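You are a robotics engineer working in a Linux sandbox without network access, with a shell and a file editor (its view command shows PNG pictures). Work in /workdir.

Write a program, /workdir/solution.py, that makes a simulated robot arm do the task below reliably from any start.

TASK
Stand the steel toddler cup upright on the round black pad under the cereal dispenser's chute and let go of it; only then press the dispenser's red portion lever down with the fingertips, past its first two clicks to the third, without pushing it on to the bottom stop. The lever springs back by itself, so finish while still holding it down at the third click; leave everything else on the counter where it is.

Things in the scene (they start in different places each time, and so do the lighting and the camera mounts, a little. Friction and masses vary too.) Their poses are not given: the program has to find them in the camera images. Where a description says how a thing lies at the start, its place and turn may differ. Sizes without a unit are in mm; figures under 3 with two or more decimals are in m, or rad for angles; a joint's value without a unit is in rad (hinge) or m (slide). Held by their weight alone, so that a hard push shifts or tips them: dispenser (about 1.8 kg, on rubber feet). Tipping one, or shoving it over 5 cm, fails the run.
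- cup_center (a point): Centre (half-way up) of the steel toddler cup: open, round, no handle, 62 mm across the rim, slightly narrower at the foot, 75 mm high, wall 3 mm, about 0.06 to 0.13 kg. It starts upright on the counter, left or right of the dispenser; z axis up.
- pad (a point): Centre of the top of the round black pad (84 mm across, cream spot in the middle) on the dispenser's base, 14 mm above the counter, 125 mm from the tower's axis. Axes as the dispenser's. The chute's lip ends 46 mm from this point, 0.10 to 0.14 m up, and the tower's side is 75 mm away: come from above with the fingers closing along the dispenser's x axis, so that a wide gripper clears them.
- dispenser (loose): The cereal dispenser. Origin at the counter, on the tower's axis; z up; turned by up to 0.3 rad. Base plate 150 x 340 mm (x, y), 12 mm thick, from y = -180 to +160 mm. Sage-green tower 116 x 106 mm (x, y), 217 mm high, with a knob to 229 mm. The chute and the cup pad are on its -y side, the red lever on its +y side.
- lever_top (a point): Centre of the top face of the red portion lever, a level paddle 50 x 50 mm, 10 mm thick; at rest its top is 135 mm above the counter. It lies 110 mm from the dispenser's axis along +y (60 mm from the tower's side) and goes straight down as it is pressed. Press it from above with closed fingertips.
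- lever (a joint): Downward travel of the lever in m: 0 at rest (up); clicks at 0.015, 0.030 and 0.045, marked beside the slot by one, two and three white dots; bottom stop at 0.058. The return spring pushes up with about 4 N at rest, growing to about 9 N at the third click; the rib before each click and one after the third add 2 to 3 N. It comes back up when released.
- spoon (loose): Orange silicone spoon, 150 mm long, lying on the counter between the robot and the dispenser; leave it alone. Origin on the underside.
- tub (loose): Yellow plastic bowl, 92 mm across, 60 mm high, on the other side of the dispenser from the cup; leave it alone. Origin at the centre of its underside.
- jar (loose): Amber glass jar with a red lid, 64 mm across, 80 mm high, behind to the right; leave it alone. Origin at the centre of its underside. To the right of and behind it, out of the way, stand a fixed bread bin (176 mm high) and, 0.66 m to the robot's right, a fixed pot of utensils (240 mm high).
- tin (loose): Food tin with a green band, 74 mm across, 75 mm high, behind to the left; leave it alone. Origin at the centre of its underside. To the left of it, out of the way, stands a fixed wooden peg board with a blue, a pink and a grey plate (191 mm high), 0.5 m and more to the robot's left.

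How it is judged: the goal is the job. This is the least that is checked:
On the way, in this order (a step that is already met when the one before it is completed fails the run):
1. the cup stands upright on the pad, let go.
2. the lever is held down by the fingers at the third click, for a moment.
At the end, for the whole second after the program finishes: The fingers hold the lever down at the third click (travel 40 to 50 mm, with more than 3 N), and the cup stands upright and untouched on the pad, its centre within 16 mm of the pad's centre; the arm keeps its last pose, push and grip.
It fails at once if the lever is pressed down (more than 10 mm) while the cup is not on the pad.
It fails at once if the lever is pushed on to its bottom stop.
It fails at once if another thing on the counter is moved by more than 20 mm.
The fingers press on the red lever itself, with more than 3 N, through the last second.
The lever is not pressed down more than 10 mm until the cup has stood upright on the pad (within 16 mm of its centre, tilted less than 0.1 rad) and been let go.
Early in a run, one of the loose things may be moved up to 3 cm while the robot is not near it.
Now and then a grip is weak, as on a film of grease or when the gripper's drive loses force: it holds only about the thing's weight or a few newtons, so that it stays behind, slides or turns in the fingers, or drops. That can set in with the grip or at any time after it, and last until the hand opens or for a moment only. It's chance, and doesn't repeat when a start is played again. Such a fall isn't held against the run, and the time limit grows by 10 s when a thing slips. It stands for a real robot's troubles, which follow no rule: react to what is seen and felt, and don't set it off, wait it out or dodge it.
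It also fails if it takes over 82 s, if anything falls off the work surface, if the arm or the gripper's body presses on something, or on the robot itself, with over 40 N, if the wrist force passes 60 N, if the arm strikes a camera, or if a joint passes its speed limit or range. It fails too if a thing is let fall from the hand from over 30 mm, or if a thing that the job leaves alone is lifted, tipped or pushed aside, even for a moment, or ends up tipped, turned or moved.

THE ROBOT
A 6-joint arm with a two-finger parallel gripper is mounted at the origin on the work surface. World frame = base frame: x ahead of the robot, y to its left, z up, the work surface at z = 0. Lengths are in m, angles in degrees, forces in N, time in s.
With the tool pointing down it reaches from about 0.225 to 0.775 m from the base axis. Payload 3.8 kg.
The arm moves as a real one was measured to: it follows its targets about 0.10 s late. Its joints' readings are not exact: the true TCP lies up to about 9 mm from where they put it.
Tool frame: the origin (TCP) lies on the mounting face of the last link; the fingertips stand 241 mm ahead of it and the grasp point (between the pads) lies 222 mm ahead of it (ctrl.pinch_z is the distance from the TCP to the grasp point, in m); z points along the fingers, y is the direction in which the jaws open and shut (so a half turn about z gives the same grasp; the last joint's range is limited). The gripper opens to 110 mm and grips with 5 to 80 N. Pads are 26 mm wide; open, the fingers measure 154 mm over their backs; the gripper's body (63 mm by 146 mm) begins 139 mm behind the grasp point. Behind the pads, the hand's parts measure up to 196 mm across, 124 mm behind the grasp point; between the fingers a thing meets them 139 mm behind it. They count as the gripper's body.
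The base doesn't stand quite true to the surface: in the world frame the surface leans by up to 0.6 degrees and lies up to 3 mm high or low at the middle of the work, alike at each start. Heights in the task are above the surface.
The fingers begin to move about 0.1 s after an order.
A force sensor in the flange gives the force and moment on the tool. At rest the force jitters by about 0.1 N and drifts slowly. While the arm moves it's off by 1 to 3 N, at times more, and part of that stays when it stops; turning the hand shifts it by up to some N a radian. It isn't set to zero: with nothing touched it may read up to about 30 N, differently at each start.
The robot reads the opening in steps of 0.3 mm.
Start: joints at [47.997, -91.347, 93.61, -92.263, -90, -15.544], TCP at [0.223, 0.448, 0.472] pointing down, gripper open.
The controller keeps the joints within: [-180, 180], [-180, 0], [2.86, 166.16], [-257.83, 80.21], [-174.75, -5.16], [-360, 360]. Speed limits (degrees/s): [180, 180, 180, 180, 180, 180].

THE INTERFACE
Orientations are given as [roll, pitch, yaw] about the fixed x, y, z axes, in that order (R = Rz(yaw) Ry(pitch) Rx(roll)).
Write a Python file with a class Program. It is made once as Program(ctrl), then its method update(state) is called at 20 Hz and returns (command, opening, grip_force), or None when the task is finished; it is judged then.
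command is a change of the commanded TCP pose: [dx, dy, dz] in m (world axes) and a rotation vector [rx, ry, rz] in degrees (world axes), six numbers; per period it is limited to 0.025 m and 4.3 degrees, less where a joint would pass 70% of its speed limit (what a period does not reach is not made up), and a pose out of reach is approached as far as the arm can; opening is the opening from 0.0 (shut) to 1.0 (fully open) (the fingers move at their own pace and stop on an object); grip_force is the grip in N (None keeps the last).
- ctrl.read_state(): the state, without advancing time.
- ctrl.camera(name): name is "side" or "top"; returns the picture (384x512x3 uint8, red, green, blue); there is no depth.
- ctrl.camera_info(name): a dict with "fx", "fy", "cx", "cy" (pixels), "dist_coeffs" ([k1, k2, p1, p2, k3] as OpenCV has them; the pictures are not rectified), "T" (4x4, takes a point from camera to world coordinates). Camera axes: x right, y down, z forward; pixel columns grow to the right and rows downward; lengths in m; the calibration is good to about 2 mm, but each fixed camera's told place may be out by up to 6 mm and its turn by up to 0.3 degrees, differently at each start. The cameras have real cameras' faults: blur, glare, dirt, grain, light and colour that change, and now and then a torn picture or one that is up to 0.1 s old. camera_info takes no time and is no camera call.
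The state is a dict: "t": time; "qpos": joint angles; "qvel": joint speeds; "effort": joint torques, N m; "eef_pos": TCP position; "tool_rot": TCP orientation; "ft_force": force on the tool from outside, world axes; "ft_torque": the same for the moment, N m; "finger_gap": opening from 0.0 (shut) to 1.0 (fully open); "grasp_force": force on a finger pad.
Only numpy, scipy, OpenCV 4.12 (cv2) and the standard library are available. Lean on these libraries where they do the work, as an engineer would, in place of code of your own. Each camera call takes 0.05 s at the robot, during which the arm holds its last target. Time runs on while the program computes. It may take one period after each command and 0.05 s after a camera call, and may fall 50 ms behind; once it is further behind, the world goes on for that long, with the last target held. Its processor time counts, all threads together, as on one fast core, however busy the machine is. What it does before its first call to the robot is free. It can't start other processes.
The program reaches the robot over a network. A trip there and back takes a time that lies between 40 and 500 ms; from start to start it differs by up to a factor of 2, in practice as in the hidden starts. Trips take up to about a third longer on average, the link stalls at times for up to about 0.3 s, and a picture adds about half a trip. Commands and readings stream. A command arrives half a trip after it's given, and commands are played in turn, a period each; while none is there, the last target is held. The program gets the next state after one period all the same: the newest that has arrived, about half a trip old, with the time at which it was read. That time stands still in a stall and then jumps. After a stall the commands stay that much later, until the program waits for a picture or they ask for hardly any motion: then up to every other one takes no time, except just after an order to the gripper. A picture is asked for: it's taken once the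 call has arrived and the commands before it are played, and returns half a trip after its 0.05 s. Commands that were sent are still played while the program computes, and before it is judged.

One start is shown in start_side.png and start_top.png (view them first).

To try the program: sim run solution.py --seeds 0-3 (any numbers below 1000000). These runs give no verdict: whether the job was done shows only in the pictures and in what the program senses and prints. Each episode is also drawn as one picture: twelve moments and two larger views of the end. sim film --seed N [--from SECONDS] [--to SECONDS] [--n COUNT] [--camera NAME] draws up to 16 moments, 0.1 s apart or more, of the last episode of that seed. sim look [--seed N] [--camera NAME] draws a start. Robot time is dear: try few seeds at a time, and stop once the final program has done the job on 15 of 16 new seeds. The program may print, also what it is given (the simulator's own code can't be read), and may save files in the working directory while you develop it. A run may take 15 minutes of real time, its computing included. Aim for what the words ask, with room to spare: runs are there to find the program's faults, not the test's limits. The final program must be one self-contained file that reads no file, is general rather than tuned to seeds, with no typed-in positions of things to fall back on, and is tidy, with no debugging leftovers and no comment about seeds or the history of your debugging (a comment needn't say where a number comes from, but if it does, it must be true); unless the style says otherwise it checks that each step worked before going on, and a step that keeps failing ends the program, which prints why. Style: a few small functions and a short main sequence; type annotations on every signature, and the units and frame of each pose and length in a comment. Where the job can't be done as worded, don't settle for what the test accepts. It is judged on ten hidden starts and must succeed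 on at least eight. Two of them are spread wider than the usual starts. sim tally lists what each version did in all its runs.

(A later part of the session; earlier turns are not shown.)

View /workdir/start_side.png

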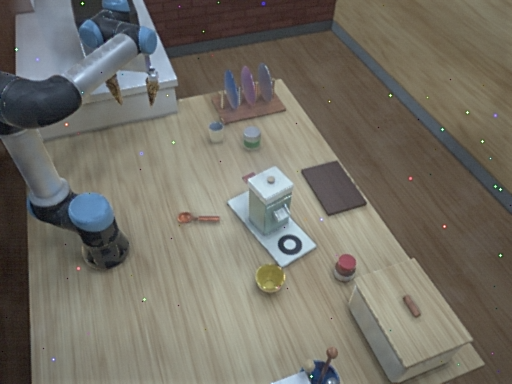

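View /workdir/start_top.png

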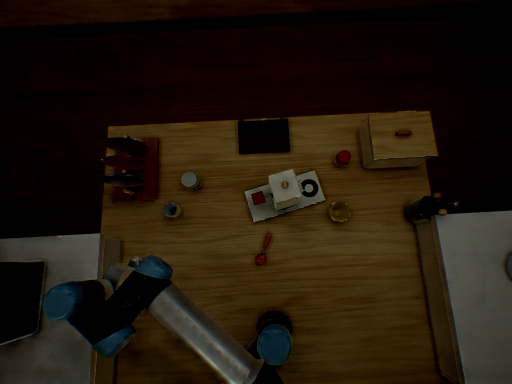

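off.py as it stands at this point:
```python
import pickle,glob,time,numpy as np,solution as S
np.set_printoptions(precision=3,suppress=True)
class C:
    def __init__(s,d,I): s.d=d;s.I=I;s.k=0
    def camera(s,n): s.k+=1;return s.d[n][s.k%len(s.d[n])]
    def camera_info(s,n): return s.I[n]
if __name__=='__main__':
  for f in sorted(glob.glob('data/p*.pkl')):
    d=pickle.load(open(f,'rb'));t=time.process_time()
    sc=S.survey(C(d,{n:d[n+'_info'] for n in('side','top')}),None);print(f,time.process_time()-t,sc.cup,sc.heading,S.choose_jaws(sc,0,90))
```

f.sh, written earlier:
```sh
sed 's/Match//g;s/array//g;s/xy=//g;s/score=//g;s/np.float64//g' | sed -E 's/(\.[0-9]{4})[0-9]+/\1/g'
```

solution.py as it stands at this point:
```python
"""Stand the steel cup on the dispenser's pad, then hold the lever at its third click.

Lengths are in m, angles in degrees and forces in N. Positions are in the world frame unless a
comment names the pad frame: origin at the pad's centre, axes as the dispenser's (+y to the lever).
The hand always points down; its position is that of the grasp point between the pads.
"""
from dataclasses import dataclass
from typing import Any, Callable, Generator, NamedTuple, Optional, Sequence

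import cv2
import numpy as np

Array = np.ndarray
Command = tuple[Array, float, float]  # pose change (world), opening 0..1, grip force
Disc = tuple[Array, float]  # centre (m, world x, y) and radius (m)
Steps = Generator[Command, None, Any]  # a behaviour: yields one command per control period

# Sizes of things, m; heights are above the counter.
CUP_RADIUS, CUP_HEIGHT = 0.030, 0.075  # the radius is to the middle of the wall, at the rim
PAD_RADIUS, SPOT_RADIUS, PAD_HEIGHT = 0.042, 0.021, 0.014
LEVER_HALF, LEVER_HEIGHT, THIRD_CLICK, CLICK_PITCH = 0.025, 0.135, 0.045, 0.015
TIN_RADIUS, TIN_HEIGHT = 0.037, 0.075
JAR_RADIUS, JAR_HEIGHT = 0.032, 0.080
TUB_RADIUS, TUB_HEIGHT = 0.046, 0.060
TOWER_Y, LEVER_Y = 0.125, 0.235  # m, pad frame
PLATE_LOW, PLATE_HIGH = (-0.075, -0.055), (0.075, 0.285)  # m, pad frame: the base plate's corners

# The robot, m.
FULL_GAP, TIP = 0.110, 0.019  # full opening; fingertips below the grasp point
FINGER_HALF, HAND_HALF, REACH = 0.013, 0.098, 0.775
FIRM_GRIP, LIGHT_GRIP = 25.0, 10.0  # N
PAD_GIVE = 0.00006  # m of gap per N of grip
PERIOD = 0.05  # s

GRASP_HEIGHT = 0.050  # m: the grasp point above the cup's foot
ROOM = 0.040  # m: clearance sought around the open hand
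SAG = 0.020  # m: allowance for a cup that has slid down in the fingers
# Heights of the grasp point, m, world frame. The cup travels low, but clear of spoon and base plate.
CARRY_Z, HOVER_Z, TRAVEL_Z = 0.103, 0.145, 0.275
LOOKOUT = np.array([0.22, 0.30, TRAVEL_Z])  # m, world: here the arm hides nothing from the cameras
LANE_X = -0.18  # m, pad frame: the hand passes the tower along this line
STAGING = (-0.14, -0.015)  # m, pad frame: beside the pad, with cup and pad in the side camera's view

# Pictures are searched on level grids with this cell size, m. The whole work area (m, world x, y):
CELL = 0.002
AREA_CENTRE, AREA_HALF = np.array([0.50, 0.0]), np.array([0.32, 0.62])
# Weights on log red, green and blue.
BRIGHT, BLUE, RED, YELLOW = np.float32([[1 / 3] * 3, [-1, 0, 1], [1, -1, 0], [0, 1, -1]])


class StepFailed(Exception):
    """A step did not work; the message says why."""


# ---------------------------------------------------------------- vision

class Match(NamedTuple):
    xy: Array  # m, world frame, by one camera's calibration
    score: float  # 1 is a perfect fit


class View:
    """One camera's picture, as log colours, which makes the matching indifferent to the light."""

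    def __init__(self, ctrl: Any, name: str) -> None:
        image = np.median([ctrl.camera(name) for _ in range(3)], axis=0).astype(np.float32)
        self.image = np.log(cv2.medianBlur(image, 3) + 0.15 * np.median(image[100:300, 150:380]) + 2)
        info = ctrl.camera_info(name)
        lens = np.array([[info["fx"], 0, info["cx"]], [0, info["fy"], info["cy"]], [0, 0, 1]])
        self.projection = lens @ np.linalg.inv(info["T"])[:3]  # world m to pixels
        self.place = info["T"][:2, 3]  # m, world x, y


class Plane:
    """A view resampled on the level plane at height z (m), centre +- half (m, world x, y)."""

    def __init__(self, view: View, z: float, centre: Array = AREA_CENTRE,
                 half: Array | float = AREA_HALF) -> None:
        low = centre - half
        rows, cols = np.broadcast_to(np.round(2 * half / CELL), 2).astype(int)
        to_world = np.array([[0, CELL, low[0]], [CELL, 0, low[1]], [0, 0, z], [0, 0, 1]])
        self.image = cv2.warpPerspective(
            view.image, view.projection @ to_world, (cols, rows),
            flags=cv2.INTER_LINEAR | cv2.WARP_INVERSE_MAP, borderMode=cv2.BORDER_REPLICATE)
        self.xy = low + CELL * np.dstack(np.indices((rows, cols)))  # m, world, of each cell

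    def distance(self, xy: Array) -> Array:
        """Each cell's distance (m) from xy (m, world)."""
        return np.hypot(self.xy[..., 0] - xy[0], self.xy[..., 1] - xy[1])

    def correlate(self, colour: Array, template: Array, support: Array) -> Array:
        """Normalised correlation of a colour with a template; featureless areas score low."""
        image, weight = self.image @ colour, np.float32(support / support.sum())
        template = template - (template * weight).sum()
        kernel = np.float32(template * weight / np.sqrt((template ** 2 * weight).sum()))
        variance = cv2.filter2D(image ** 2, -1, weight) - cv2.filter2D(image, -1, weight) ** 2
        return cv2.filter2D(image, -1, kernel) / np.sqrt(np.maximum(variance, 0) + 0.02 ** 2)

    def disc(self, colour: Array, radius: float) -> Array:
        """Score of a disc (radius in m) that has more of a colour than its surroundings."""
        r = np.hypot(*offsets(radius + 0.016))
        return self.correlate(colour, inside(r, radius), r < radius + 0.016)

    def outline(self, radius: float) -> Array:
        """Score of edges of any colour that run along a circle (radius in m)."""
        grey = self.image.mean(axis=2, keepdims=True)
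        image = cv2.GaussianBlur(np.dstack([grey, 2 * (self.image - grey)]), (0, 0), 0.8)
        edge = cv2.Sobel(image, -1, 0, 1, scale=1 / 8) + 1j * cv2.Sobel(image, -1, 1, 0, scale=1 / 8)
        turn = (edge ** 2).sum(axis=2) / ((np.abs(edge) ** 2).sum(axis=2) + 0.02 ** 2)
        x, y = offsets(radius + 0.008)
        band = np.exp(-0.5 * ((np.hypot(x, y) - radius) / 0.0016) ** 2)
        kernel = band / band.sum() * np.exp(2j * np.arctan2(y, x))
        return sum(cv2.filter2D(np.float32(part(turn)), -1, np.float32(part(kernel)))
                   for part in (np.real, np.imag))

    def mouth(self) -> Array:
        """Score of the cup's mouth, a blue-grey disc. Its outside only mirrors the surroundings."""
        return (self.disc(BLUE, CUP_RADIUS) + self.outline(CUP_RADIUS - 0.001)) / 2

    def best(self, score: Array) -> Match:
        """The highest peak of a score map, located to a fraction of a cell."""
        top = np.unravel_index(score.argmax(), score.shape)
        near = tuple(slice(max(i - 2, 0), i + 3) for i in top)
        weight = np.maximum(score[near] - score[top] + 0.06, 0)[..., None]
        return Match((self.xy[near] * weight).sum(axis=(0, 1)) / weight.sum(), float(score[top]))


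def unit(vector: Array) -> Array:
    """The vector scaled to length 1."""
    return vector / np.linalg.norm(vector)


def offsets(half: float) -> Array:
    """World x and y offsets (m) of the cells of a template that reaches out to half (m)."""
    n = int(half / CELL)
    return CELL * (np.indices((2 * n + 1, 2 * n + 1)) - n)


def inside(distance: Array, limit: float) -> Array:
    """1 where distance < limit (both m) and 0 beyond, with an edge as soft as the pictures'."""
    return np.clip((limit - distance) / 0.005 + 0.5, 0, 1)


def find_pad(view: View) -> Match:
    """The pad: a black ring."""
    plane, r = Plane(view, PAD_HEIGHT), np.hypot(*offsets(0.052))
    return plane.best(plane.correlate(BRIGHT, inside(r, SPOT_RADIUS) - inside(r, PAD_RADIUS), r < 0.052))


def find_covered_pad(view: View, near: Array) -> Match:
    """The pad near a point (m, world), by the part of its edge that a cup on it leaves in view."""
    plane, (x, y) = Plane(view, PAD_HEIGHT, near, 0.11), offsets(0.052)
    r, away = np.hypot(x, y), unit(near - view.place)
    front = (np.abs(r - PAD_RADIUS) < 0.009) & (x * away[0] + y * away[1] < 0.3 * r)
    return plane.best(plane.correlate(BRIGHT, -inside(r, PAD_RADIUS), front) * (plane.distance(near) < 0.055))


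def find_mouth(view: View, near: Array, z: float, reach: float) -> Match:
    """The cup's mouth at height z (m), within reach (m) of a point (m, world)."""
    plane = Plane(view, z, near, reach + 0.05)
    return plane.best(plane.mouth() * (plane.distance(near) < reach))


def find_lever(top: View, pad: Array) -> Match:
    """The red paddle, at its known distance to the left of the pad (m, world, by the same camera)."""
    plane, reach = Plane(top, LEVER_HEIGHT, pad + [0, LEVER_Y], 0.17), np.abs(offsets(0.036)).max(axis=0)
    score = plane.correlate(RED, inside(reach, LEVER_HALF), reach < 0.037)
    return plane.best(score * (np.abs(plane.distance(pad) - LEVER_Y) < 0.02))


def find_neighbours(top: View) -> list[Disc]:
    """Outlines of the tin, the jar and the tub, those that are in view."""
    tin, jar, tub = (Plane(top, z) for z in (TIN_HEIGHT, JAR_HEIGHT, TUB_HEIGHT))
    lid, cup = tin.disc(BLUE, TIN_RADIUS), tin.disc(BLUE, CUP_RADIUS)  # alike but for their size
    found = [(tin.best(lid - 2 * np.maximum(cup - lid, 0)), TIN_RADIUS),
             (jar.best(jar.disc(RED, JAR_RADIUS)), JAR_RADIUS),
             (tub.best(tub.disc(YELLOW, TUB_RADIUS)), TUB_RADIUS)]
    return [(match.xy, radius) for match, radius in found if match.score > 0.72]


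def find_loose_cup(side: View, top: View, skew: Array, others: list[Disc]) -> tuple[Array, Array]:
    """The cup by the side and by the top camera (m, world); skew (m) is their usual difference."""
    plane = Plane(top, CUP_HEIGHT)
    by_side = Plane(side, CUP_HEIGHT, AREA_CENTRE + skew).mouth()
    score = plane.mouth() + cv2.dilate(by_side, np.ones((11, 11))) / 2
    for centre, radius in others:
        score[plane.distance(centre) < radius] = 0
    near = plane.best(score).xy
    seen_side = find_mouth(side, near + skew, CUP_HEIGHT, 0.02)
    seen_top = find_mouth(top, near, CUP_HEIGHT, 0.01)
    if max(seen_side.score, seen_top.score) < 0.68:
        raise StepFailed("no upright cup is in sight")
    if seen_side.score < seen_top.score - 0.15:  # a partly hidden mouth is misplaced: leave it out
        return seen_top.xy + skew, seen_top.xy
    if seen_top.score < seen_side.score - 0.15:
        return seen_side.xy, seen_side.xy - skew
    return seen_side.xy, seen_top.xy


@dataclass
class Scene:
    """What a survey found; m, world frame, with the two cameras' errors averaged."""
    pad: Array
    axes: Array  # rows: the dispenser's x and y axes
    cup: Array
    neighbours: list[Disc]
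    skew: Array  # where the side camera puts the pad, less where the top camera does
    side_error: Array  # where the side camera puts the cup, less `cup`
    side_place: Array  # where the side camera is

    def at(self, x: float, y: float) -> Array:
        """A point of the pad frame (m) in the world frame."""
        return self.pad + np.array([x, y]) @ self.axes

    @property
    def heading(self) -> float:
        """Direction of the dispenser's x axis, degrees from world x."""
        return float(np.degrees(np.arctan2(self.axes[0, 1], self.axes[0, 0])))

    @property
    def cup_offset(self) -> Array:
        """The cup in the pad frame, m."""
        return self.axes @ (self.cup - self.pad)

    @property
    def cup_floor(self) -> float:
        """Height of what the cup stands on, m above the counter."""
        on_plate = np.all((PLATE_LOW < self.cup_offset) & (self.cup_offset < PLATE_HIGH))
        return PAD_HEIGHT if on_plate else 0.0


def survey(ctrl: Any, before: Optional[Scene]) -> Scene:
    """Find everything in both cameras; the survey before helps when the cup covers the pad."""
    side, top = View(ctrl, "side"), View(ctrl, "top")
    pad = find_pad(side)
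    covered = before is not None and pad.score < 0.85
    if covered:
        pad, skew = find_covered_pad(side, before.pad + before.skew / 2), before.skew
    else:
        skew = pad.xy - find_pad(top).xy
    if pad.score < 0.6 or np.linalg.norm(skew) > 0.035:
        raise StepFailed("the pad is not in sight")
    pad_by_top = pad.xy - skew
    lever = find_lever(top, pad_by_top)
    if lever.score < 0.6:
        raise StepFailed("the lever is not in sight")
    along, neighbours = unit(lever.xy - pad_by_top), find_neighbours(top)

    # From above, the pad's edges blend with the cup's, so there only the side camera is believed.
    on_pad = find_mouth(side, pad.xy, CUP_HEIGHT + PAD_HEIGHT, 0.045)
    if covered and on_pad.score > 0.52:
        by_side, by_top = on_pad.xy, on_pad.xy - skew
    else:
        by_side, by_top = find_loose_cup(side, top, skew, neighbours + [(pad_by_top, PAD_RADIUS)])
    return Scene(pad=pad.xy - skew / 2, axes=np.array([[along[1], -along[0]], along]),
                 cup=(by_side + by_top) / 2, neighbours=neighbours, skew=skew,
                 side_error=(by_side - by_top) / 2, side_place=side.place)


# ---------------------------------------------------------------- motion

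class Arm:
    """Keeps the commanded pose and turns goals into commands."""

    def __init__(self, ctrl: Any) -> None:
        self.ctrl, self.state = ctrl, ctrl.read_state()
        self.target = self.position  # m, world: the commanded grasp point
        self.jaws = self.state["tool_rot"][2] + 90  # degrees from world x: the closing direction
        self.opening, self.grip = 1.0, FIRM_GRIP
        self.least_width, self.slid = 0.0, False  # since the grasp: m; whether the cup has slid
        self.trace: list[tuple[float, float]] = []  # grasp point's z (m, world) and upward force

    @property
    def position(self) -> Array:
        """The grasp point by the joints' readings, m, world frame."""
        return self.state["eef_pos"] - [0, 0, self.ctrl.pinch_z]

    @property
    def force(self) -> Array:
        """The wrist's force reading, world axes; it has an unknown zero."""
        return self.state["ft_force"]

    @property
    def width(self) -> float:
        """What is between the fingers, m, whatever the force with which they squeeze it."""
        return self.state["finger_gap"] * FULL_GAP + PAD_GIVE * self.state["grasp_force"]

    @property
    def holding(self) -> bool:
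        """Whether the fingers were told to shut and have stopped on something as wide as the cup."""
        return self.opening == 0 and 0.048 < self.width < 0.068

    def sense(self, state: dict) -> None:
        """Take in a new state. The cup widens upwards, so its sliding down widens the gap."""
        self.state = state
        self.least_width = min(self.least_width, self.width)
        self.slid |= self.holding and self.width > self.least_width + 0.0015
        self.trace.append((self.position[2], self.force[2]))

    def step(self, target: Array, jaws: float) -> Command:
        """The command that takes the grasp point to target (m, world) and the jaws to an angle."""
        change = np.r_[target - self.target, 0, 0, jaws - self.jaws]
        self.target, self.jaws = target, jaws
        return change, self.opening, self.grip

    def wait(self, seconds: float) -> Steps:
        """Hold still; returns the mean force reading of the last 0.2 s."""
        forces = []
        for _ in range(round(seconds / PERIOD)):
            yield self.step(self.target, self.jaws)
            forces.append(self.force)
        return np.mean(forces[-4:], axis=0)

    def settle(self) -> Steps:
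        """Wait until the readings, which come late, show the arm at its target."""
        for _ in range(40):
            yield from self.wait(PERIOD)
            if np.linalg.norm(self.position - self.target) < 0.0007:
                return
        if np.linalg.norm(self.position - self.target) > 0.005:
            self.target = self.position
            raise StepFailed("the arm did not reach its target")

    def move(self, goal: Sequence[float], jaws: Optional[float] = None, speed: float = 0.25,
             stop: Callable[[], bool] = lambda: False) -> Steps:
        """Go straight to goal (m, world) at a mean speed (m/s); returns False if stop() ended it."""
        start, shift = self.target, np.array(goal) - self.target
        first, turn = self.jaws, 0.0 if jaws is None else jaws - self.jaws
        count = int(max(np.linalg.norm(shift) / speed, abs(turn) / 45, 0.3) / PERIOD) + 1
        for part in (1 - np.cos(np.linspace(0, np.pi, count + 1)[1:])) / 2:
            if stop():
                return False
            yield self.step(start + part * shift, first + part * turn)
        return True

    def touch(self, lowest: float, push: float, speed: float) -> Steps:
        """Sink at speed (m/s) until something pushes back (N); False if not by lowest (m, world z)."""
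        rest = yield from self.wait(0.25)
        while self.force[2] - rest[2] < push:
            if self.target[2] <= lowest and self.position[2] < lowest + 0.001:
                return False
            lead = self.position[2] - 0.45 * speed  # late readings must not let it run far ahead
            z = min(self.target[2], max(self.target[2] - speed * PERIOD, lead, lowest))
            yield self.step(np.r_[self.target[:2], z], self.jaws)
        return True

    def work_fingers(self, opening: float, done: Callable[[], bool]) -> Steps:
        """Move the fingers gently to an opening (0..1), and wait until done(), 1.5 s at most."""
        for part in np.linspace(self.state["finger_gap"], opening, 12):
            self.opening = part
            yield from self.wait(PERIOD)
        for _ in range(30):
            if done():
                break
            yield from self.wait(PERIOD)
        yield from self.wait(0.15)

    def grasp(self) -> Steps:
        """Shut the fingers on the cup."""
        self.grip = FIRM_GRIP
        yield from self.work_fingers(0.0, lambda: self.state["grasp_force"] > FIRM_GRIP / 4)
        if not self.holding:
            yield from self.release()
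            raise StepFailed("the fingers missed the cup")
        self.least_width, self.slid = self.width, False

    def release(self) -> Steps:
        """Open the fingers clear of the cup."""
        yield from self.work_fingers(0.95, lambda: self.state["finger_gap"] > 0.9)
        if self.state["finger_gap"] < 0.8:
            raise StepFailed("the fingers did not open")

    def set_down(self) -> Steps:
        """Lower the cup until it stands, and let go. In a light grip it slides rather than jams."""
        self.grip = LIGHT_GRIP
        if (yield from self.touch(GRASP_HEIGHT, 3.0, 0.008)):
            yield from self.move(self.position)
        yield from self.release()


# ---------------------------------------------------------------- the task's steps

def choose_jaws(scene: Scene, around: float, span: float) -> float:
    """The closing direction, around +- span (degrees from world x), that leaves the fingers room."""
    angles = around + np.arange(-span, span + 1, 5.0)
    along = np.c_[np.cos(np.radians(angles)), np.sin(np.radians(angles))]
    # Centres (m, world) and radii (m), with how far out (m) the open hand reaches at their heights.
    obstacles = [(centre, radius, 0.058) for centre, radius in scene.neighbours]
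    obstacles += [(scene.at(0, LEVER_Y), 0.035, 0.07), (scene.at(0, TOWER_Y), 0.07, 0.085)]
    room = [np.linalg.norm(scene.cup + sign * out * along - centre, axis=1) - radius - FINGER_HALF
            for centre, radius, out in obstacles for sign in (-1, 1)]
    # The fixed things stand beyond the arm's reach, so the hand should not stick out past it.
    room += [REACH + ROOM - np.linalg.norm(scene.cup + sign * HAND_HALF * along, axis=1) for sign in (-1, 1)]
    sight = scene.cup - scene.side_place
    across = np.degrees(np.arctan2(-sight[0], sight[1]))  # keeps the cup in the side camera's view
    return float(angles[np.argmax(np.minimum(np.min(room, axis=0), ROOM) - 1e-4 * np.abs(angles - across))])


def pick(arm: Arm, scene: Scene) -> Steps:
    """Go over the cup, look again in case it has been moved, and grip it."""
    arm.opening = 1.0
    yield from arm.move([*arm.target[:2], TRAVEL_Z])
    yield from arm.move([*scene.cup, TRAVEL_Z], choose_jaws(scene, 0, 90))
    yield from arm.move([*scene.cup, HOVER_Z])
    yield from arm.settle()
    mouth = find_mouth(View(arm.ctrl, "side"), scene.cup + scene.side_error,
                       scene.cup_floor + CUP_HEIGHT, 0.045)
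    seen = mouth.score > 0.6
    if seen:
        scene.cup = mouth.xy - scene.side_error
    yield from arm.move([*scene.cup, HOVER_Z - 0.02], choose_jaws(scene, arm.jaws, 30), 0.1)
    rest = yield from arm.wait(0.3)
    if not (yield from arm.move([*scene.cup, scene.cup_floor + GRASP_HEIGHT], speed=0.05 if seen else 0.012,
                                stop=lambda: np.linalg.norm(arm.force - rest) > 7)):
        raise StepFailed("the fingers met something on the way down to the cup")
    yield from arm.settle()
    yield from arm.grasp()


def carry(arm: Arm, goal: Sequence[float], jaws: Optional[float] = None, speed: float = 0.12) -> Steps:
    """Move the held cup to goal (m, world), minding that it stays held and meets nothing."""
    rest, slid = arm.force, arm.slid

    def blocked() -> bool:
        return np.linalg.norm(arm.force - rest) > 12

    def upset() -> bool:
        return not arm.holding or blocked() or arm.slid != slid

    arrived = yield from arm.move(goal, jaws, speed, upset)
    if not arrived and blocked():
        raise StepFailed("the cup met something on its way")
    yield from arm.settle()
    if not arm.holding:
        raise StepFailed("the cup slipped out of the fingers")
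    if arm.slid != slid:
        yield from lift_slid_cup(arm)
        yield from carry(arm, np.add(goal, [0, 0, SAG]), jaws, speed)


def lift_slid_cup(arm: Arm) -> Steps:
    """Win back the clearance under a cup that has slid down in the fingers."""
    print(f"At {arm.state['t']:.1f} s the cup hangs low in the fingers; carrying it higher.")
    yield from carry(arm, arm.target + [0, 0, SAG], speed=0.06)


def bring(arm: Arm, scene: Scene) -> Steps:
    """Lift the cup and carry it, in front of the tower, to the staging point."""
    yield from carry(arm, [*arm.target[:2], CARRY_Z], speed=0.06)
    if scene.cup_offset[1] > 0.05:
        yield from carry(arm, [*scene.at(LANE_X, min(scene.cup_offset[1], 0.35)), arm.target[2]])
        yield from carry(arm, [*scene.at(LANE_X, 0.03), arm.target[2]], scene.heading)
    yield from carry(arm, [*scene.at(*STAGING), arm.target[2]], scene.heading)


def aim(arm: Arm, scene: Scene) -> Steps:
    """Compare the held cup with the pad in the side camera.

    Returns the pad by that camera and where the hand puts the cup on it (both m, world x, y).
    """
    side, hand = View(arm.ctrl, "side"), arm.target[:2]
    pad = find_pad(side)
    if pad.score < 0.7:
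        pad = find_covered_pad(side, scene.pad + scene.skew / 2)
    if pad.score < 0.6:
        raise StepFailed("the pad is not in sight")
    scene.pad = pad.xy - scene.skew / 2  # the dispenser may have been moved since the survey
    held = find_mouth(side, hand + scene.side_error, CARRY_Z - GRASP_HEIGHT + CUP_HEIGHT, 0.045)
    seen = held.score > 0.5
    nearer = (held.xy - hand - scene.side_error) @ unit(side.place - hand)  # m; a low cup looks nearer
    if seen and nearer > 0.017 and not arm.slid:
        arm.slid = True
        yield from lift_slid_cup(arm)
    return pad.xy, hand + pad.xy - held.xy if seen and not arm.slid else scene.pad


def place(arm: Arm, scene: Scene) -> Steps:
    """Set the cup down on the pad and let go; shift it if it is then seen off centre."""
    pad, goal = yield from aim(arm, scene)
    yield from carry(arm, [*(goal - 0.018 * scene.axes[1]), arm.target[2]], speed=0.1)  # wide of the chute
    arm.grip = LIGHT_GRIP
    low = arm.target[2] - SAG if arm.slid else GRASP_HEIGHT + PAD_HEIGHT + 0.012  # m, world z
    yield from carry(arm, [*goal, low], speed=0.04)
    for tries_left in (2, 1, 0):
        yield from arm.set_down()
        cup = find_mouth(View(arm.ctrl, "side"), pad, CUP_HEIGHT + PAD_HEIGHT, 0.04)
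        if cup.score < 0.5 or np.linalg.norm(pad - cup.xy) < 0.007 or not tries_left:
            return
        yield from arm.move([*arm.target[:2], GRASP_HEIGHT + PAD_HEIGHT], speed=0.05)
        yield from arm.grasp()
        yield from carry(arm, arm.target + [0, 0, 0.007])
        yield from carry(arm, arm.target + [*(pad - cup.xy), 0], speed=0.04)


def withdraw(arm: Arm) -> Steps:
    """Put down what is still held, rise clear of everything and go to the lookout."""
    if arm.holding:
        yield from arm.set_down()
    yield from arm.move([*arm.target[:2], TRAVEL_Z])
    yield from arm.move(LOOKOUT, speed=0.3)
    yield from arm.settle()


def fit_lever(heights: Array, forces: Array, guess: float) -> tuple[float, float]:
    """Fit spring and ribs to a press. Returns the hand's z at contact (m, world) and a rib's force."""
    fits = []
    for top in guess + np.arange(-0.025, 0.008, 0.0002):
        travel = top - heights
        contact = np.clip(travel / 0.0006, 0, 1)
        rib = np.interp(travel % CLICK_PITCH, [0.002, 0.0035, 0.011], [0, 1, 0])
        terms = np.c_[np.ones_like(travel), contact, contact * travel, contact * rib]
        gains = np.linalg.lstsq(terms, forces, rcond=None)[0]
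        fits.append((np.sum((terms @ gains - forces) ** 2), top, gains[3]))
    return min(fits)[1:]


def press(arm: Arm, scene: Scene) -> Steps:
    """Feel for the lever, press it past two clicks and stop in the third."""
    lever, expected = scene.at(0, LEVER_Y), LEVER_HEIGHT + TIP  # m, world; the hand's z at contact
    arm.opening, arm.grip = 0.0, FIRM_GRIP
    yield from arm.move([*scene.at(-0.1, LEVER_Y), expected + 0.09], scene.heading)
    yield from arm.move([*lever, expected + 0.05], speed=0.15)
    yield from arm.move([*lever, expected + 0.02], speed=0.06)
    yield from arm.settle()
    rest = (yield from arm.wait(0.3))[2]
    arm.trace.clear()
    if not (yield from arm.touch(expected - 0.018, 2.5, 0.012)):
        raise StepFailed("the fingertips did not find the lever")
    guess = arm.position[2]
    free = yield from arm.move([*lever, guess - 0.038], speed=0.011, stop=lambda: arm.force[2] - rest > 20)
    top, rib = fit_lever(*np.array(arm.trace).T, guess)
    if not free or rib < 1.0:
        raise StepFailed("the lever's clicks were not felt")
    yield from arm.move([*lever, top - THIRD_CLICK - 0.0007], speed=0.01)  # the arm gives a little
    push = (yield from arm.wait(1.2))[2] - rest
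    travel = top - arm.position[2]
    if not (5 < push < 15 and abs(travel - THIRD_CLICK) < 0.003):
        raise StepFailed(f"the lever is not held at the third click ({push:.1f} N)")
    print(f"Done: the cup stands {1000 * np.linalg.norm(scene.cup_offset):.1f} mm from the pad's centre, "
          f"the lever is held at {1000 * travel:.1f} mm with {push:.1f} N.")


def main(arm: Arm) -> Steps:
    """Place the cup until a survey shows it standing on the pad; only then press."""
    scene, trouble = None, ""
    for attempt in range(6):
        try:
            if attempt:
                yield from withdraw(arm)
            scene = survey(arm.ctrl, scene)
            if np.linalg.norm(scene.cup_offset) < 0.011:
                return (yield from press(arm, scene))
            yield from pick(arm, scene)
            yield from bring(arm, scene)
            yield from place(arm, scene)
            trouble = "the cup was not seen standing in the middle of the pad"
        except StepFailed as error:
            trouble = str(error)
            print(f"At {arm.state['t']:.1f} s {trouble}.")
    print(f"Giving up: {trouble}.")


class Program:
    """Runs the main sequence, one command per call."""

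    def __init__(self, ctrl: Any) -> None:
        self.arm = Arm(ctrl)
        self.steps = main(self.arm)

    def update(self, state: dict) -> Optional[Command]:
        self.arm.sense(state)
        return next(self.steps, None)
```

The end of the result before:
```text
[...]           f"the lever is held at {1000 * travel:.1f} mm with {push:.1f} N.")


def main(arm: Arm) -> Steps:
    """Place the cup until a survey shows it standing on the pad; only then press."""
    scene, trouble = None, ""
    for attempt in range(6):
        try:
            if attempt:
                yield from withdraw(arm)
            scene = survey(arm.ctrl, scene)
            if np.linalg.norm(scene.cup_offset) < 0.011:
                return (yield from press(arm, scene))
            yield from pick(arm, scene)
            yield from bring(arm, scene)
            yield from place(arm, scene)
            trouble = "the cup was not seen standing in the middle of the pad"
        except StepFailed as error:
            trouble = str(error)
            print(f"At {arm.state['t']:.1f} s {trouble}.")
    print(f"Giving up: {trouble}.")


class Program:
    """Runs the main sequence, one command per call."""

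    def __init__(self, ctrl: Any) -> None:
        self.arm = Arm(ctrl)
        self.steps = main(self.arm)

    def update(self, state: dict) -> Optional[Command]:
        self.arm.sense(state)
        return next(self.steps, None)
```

```bash
cd /workdir; python3 - <<'E'
s=open('solution.py').read()
a=s.index('    room = [np.linalg');b=s.index('def pick(')
s=s[:a]+'''    room = np.min([np.linalg.norm(scene.cup + sign * out * along - centre, axis=1) - radius - FINGER_HALF
                   for centre, radius, out in obstacles for sign in (-1, 1)], axis=0)
    # The fixed things stand at the edge of the arm's reach, so the hand had best stay within it.
    extent = np.max([np.linalg.norm(scene.cup + sign * HAND_HALF * along, axis=1) for sign in (-1, 1)], 0)
    sight = scene.cup - scene.side_place
    across = np.degrees(np.arctan2(-sight[0], sight[1]))  # keeps the cup in the side camera's view
    merit = np.minimum(room, ROOM) - 0.3 * np.maximum(extent - REACH, 0) - 1e-4 * np.abs(angles - across)
    return float(angles[merit.argmax()])


'''+s[b:]
s=s.replace("    return pad.xy, hand + pad.xy - held.xy if seen and not arm.slid else scene.pad\n","    return pad.xy, (hand + pad.xy - held.xy if seen and not arm.slid else scene.pad)\n")
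s=s.replace("    FINGER_HALF, HAND_HALF, REACH","X").replace("FINGER_HALF, HAND_HALF, REACH = 0.013, 0.098, 0.775\n","FINGER_HALF, HAND_HALF = 0.013, 0.098  # half a finger's width; half the open hand's\nREACH = 0.775  # from the base axis\n")
s=s.replace("""        turn = (edge ** 2)""","""        # Squaring doubles an edge's angle, so light-to-dark and dark-to-light count alike.
        turn = (edge ** 2)""")
open('solution.py','w').write(s)
E
python3 off.py | sh f.sh | head -3; sim run solution.py --seeds 100-107 | grep -v printed
```

```text
data/p000.pkl 0.4188 [0.464 0.331] -16.4187 -15.0
data/p001.pkl 0.3483 [0.602 0.344] 16.1040 40.0
data/p002.pkl 0.3459 [0.406 0.492] -13.6536 -10.0
seed 100: ran (37.74 s, 0.52 s of it while the program computed)
  peaks (forces smoothed over 0.04 s; joint_speed as a share of its limit): {'wrist_N': 11.05, 'joint_speed': 0.39}
    Done: the cup stands 0.6 mm from the pad's centre, the lever is held at 44.8 mm with 8.7 N.
seed 101: ran (44.58 s, 0.5 s of it while the program computed)
  peaks (forces smoothed over 0.04 s; joint_speed as a share of its limit): {'wrist_N': 11.05, 'joint_speed': 0.29}
    Done: the cup stands 2.3 mm from the pad's centre, the lever is held at 44.7 mm with 9.0 N.
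seed 102: ran (42.05 s, 0.53 s of it while the program computed)
  peaks (forces smoothed over 0.04 s; joint_speed as a share of its limit): {'wrist_N': 11.04, 'joint_speed': 0.32}
    Done: the cup stands 0.4 mm from the pad's centre, the lever is held at 44.7 mm with 8.9 N.
seed 103: ran (35.76 s, 0.52 s of it while the program computed)
  peaks (forces smoothed over 0.04 s; joint_speed as a share of its limit): {'wrist_N': 10.92, 'joint_speed': 0.41}
    Done: the cup stands 1.6 mm from the pad's centre, the lever is held at 45.0 mm with 8.8 N.
seed 104: ran (38.7 s, 0.53 s of it while the program computed)
  peaks (forces smoothed over 0.04 s; joint_speed as a share of its limit): {'wrist_N': 10.79, 'joint_speed': 0.33}
    Done: the cup stands 1.4 mm from the pad's centre, the lever is held at 44.8 mm with 8.8 N.
seed 105: ran (37.74 s, 0.5 s of it while the program computed)
  peaks (forces smoothed over 0.04 s; joint_speed as a share of its limit): {'wrist_N': 11.09, 'joint_speed': 0.29}
    Done: the cup stands 3.6 mm from the pad's centre, the lever is held at 44.7 mm with 8.8 N.
seed 106: ran (35.97 s, 0.51 s of it while the program computed)
  peaks (forces smoothed over 0.04 s; joint_speed as a share of its limit): {'wrist_N': 11.06, 'joint_speed': 0.34}
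    Done: the cup stands 4.7 mm from the pad's centre, the lever is held at 44.8 mm with 8.7 N.
seed 107: ran (40.59 s, 0.53 s of it while the program computed)
  peaks (forces smoothed over 0.04 s; joint_speed as a share of its limit): {'wrist_N': 11.04, 'joint_speed': 0.37}
    Done: the cup stands 5.2 mm from the pad's centre, the lever is held at 45.0 mm with 8.4 N.
seed 100 drawn, picture: /workdir/pics/film_38_100.png
seed 101 drawn, picture: /workdir/pics/film_38_101.png
seed 102 drawn, picture: /workdir/pics/film_38_102.png
seed 103 drawn, picture: /workdir/pics/film_38_103.png
seed 104 drawn, picture: /workdir/pics/film_38_104.png
seed 105 drawn, picture: /workdir/pics/film_38_105.png
seed 106 drawn, picture: /workdir/pics/film_38_106.png
seed 107 drawn, picture: /workdir/pics/film_38_107.png
8 run
```

```bash
cd /workdir; sim run solution.py --seeds 108-115 | grep -v -e printed -e drawn; sim tally | tail -2; python3 - <<'E'
import cv2,glob,numpy as np
T=[]
for s in range(100,116):
    f=sorted(glob.glob('pics/film_*_%d.png'%s))[-1];im=cv2.imread(f)[675:,600:]
    c=cv2.resize(im[90:350,210:450],None,fx=1.6,fy=1.6,interpolation=cv2.INTER_CUBIC);cv2.putText(c,str(s),(4,20),0,.7,(0,255,255),2);T.append(c)
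cv2.imwrite('m.png',np.vstack([np.hstack(T[i:i+4]) for i in range(0,16,4)]))
E
```

View /workdir/m.png

```text
seed 108: ran (38.14 s, 0.5 s of it while the program computed)
  peaks (forces smoothed over 0.04 s; joint_speed as a share of its limit): {'wrist_N': 11.0, 'joint_speed': 0.37}
    Done: the cup stands 1.1 mm from the pad's centre, the lever is held at 44.9 mm with 8.6 N.
seed 109: ran (38.71 s, 0.52 s of it while the program computed)
  peaks (forces smoothed over 0.04 s; joint_speed as a share of its limit): {'wrist_N': 10.83, 'joint_speed': 0.4}
    Done: the cup stands 0.3 mm from the pad's centre, the lever is held at 44.8 mm with 8.6 N.
seed 110: ran (39.57 s, 0.53 s of it while the program computed)
  peaks (forces smoothed over 0.04 s; joint_speed as a share of its limit): {'wrist_N': 10.97, 'joint_speed': 0.41}
    Done: the cup stands 4.6 mm from the pad's centre, the lever is held at 44.9 mm with 8.3 N.
seed 111: ran (36.24 s, 0.51 s of it while the program computed)
  peaks (forces smoothed over 0.04 s; joint_speed as a share of its limit): {'wrist_N': 10.83, 'joint_speed': 0.34}
    Done: the cup stands 3.7 mm from the pad's centre, the lever is held at 44.7 mm with 8.6 N.
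seed 112: ran (36.36 s, 0.52 s of it while the program computed)
  peaks (forces smoothed over 0.04 s; joint_speed as a share of its limit): {'wrist_N': 10.93, 'joint_speed': 0.37}
    Done: the cup stands 1.6 mm from the pad's centre, the lever is held at 44.8 mm with 8.6 N.
seed 113: ran (37.16 s, 0.51 s of it while the program computed)
  peaks (forces smoothed over 0.04 s; joint_speed as a share of its limit): {'wrist_N': 12.11, 'joint_speed': 0.32}
    Done: the cup stands 6.4 mm from the pad's centre, the lever is held at 44.8 mm with 8.6 N.
seed 114: ran (36.16 s, 1.87 s of it while the program computed)
  peaks (forces smoothed over 0.04 s; joint_speed as a share of its limit): {'wrist_N': 7.78, 'joint_speed': 0.38}
    At 23.9 s no upright cup is in sight.
    At 26.1 s no upright cup is in sight.
    At 28.6 s no upright cup is in sight.
    At 30.9 s no upright cup is in sight.
    At 33.2 s no upright cup is in sight.
    Giving up: no upright cup is in sight.
seed 115: ran (38.62 s, 0.51 s of it while the program computed)
  peaks (forces smoothed over 0.04 s; joint_speed as a share of its limit): {'wrist_N': 10.68, 'joint_speed': 0.34}
    Done: the cup stands 4.6 mm from the pad's centre, the lever is held at 45.0 mm with 9.0 N.
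8 run
version 6, t_slide.py: 2 runs, on seeds 14-15; peak wrist force 20 N, highest fall 0 mm, largest shift of a thing to be left alone 0 mm
version 7, solution.py as it stands: 16 runs, on seeds 100-115; peak wrist force 12 N, highest fall 0 mm, largest shift of a thing to be left alone 0 mm
```

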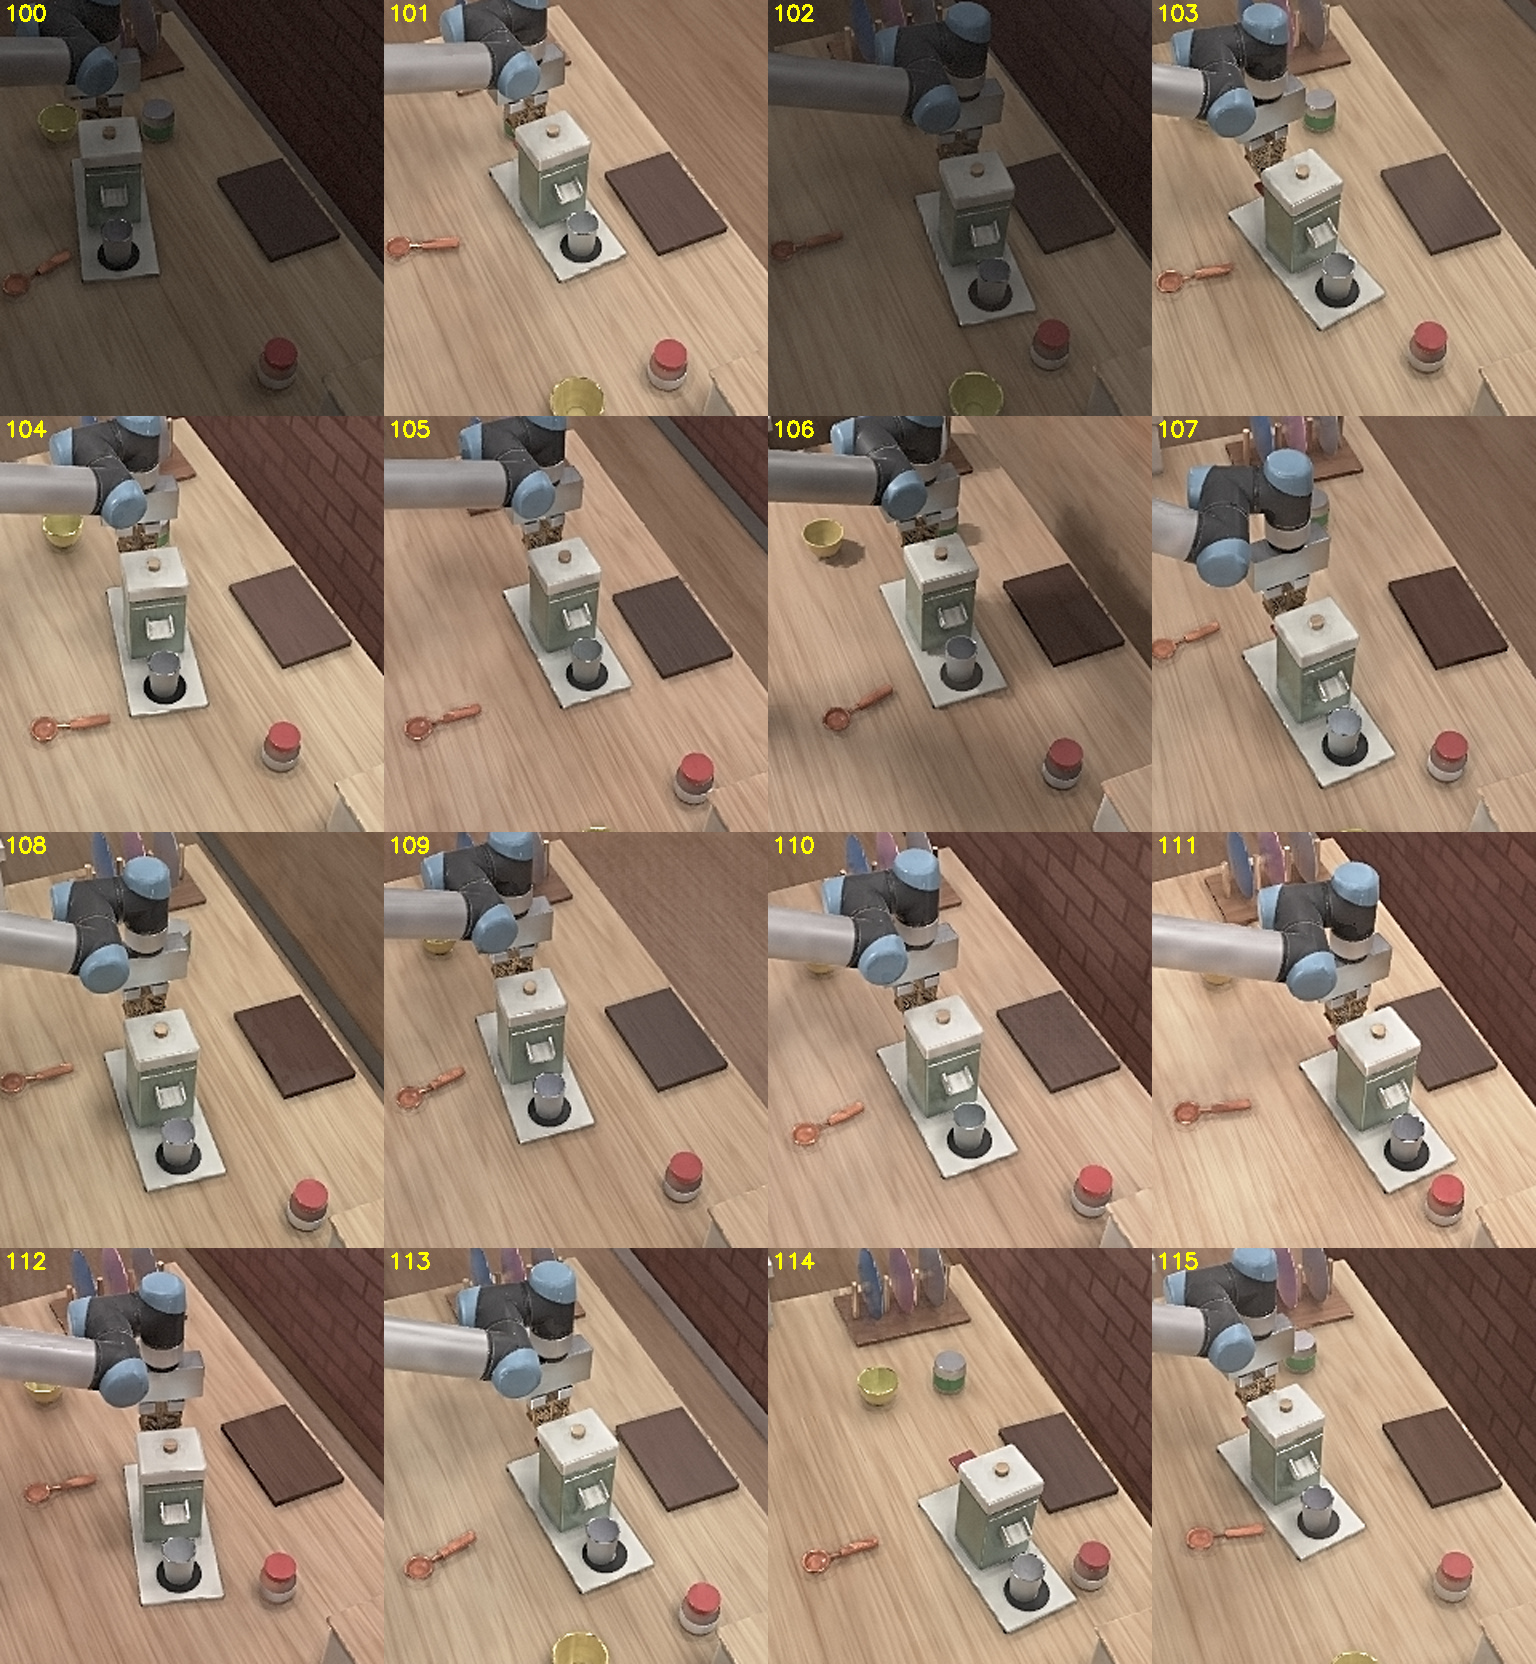

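```bash
cd /workdir; sim film --seed 114 --from 23 --to 23.1 --n 1 --camera side; sim look --seed 114 --camera side; ls -t pics | head -3; python3 -c "
import cv2,glob,os
for f in sorted(glob.glob('pics/*'),key=os.path.getmtime)[-2:]: print(f,cv2.imread(f).shape)"
```

```text
picture: /workdir/pics/part_4_114.png
picture: /workdir/pics/look_2.png
look_2.png
part_4_114.png
film_46_115.png
pics/part_4_114.png (450, 1200, 3)
pics/look_2.png (384, 512, 3)
```

View /workdir/pics/look_2.png

```bash
cd /workdir; python3 -c "
import cv2,numpy as np
a=cv2.imread('pics/look_2.png');b=cv2.imread('pics/film_46_114.png')[675:,600:];b=cv2.resize(b,(512,384),interpolation=cv2.INTER_AREA)
f=lambda i:cv2.resize(i[180:330,250:400],None,fx=5,fy=5,interpolation=cv2.INTER_CUBIC)
cv2.imwrite('m.png',np.hstack([f(a),f(b)]))"
```

View /workdir/m.png

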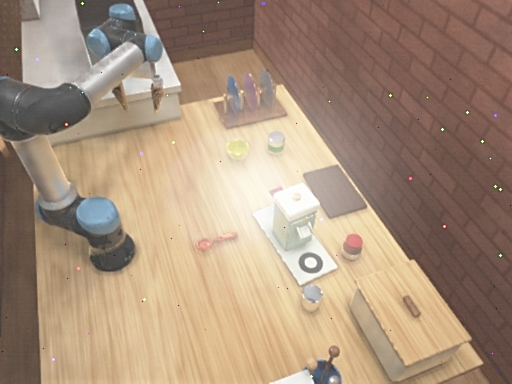

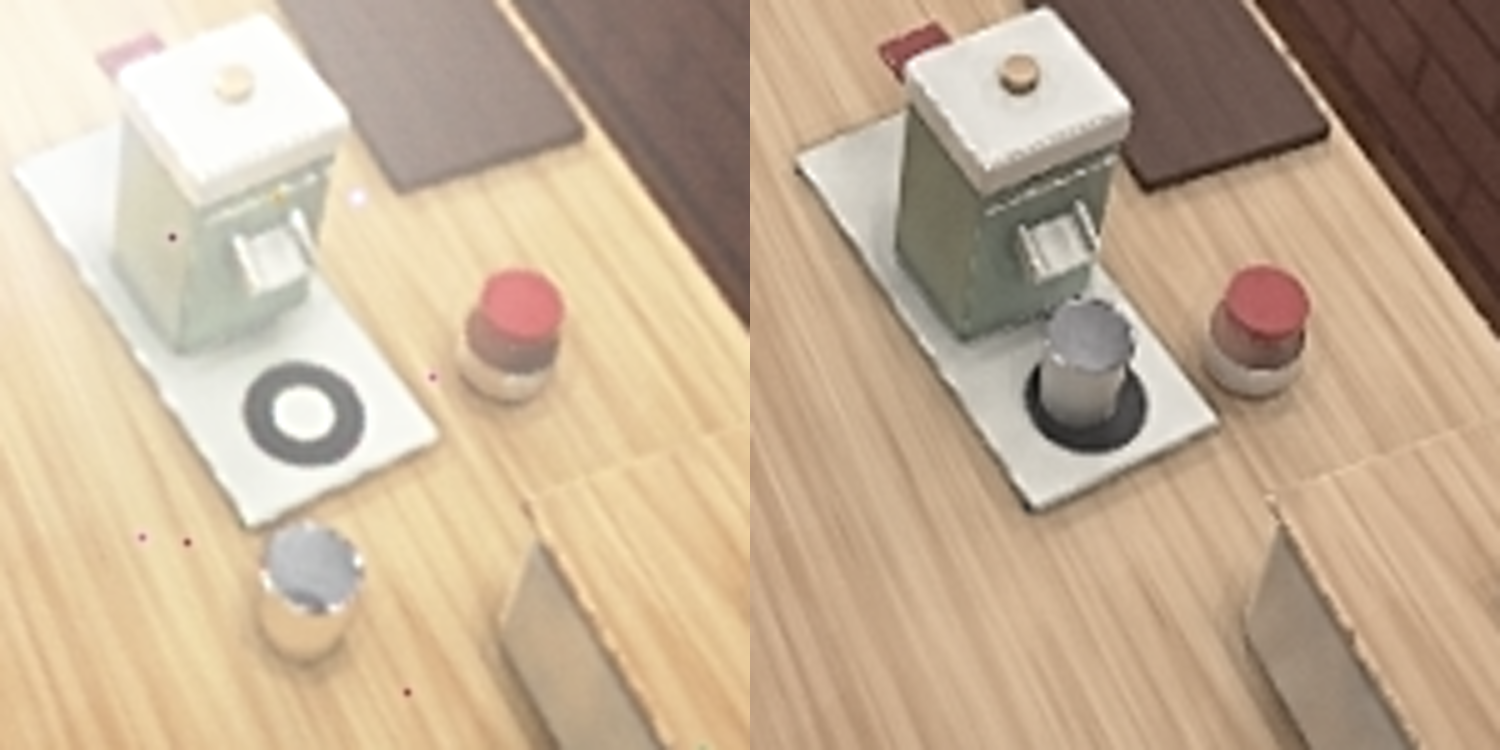

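```bash
cd /workdir; rm -rf data logs old __pycache__ probe.py view.py v2.py v3.py per.py t2.py exp.py plot.py dump.py off.py off2.py dev.py t_drop.py t_slide.py wrap.txt inject.txt f.sh m.png m2.png m_side.png m_top.png; ls; grep -n -i -e DBG -e seed -e 'open(' solution.py; sim tally | tail -1
```

```text
pics
solution.py
start_side.png
start_top.png
version 7, solution.py as it stands: 16 runs, on seeds 100-115; peak wrist force 12 N, highest fall 0 mm, largest shift of a thing to be left alone 0 mm
```

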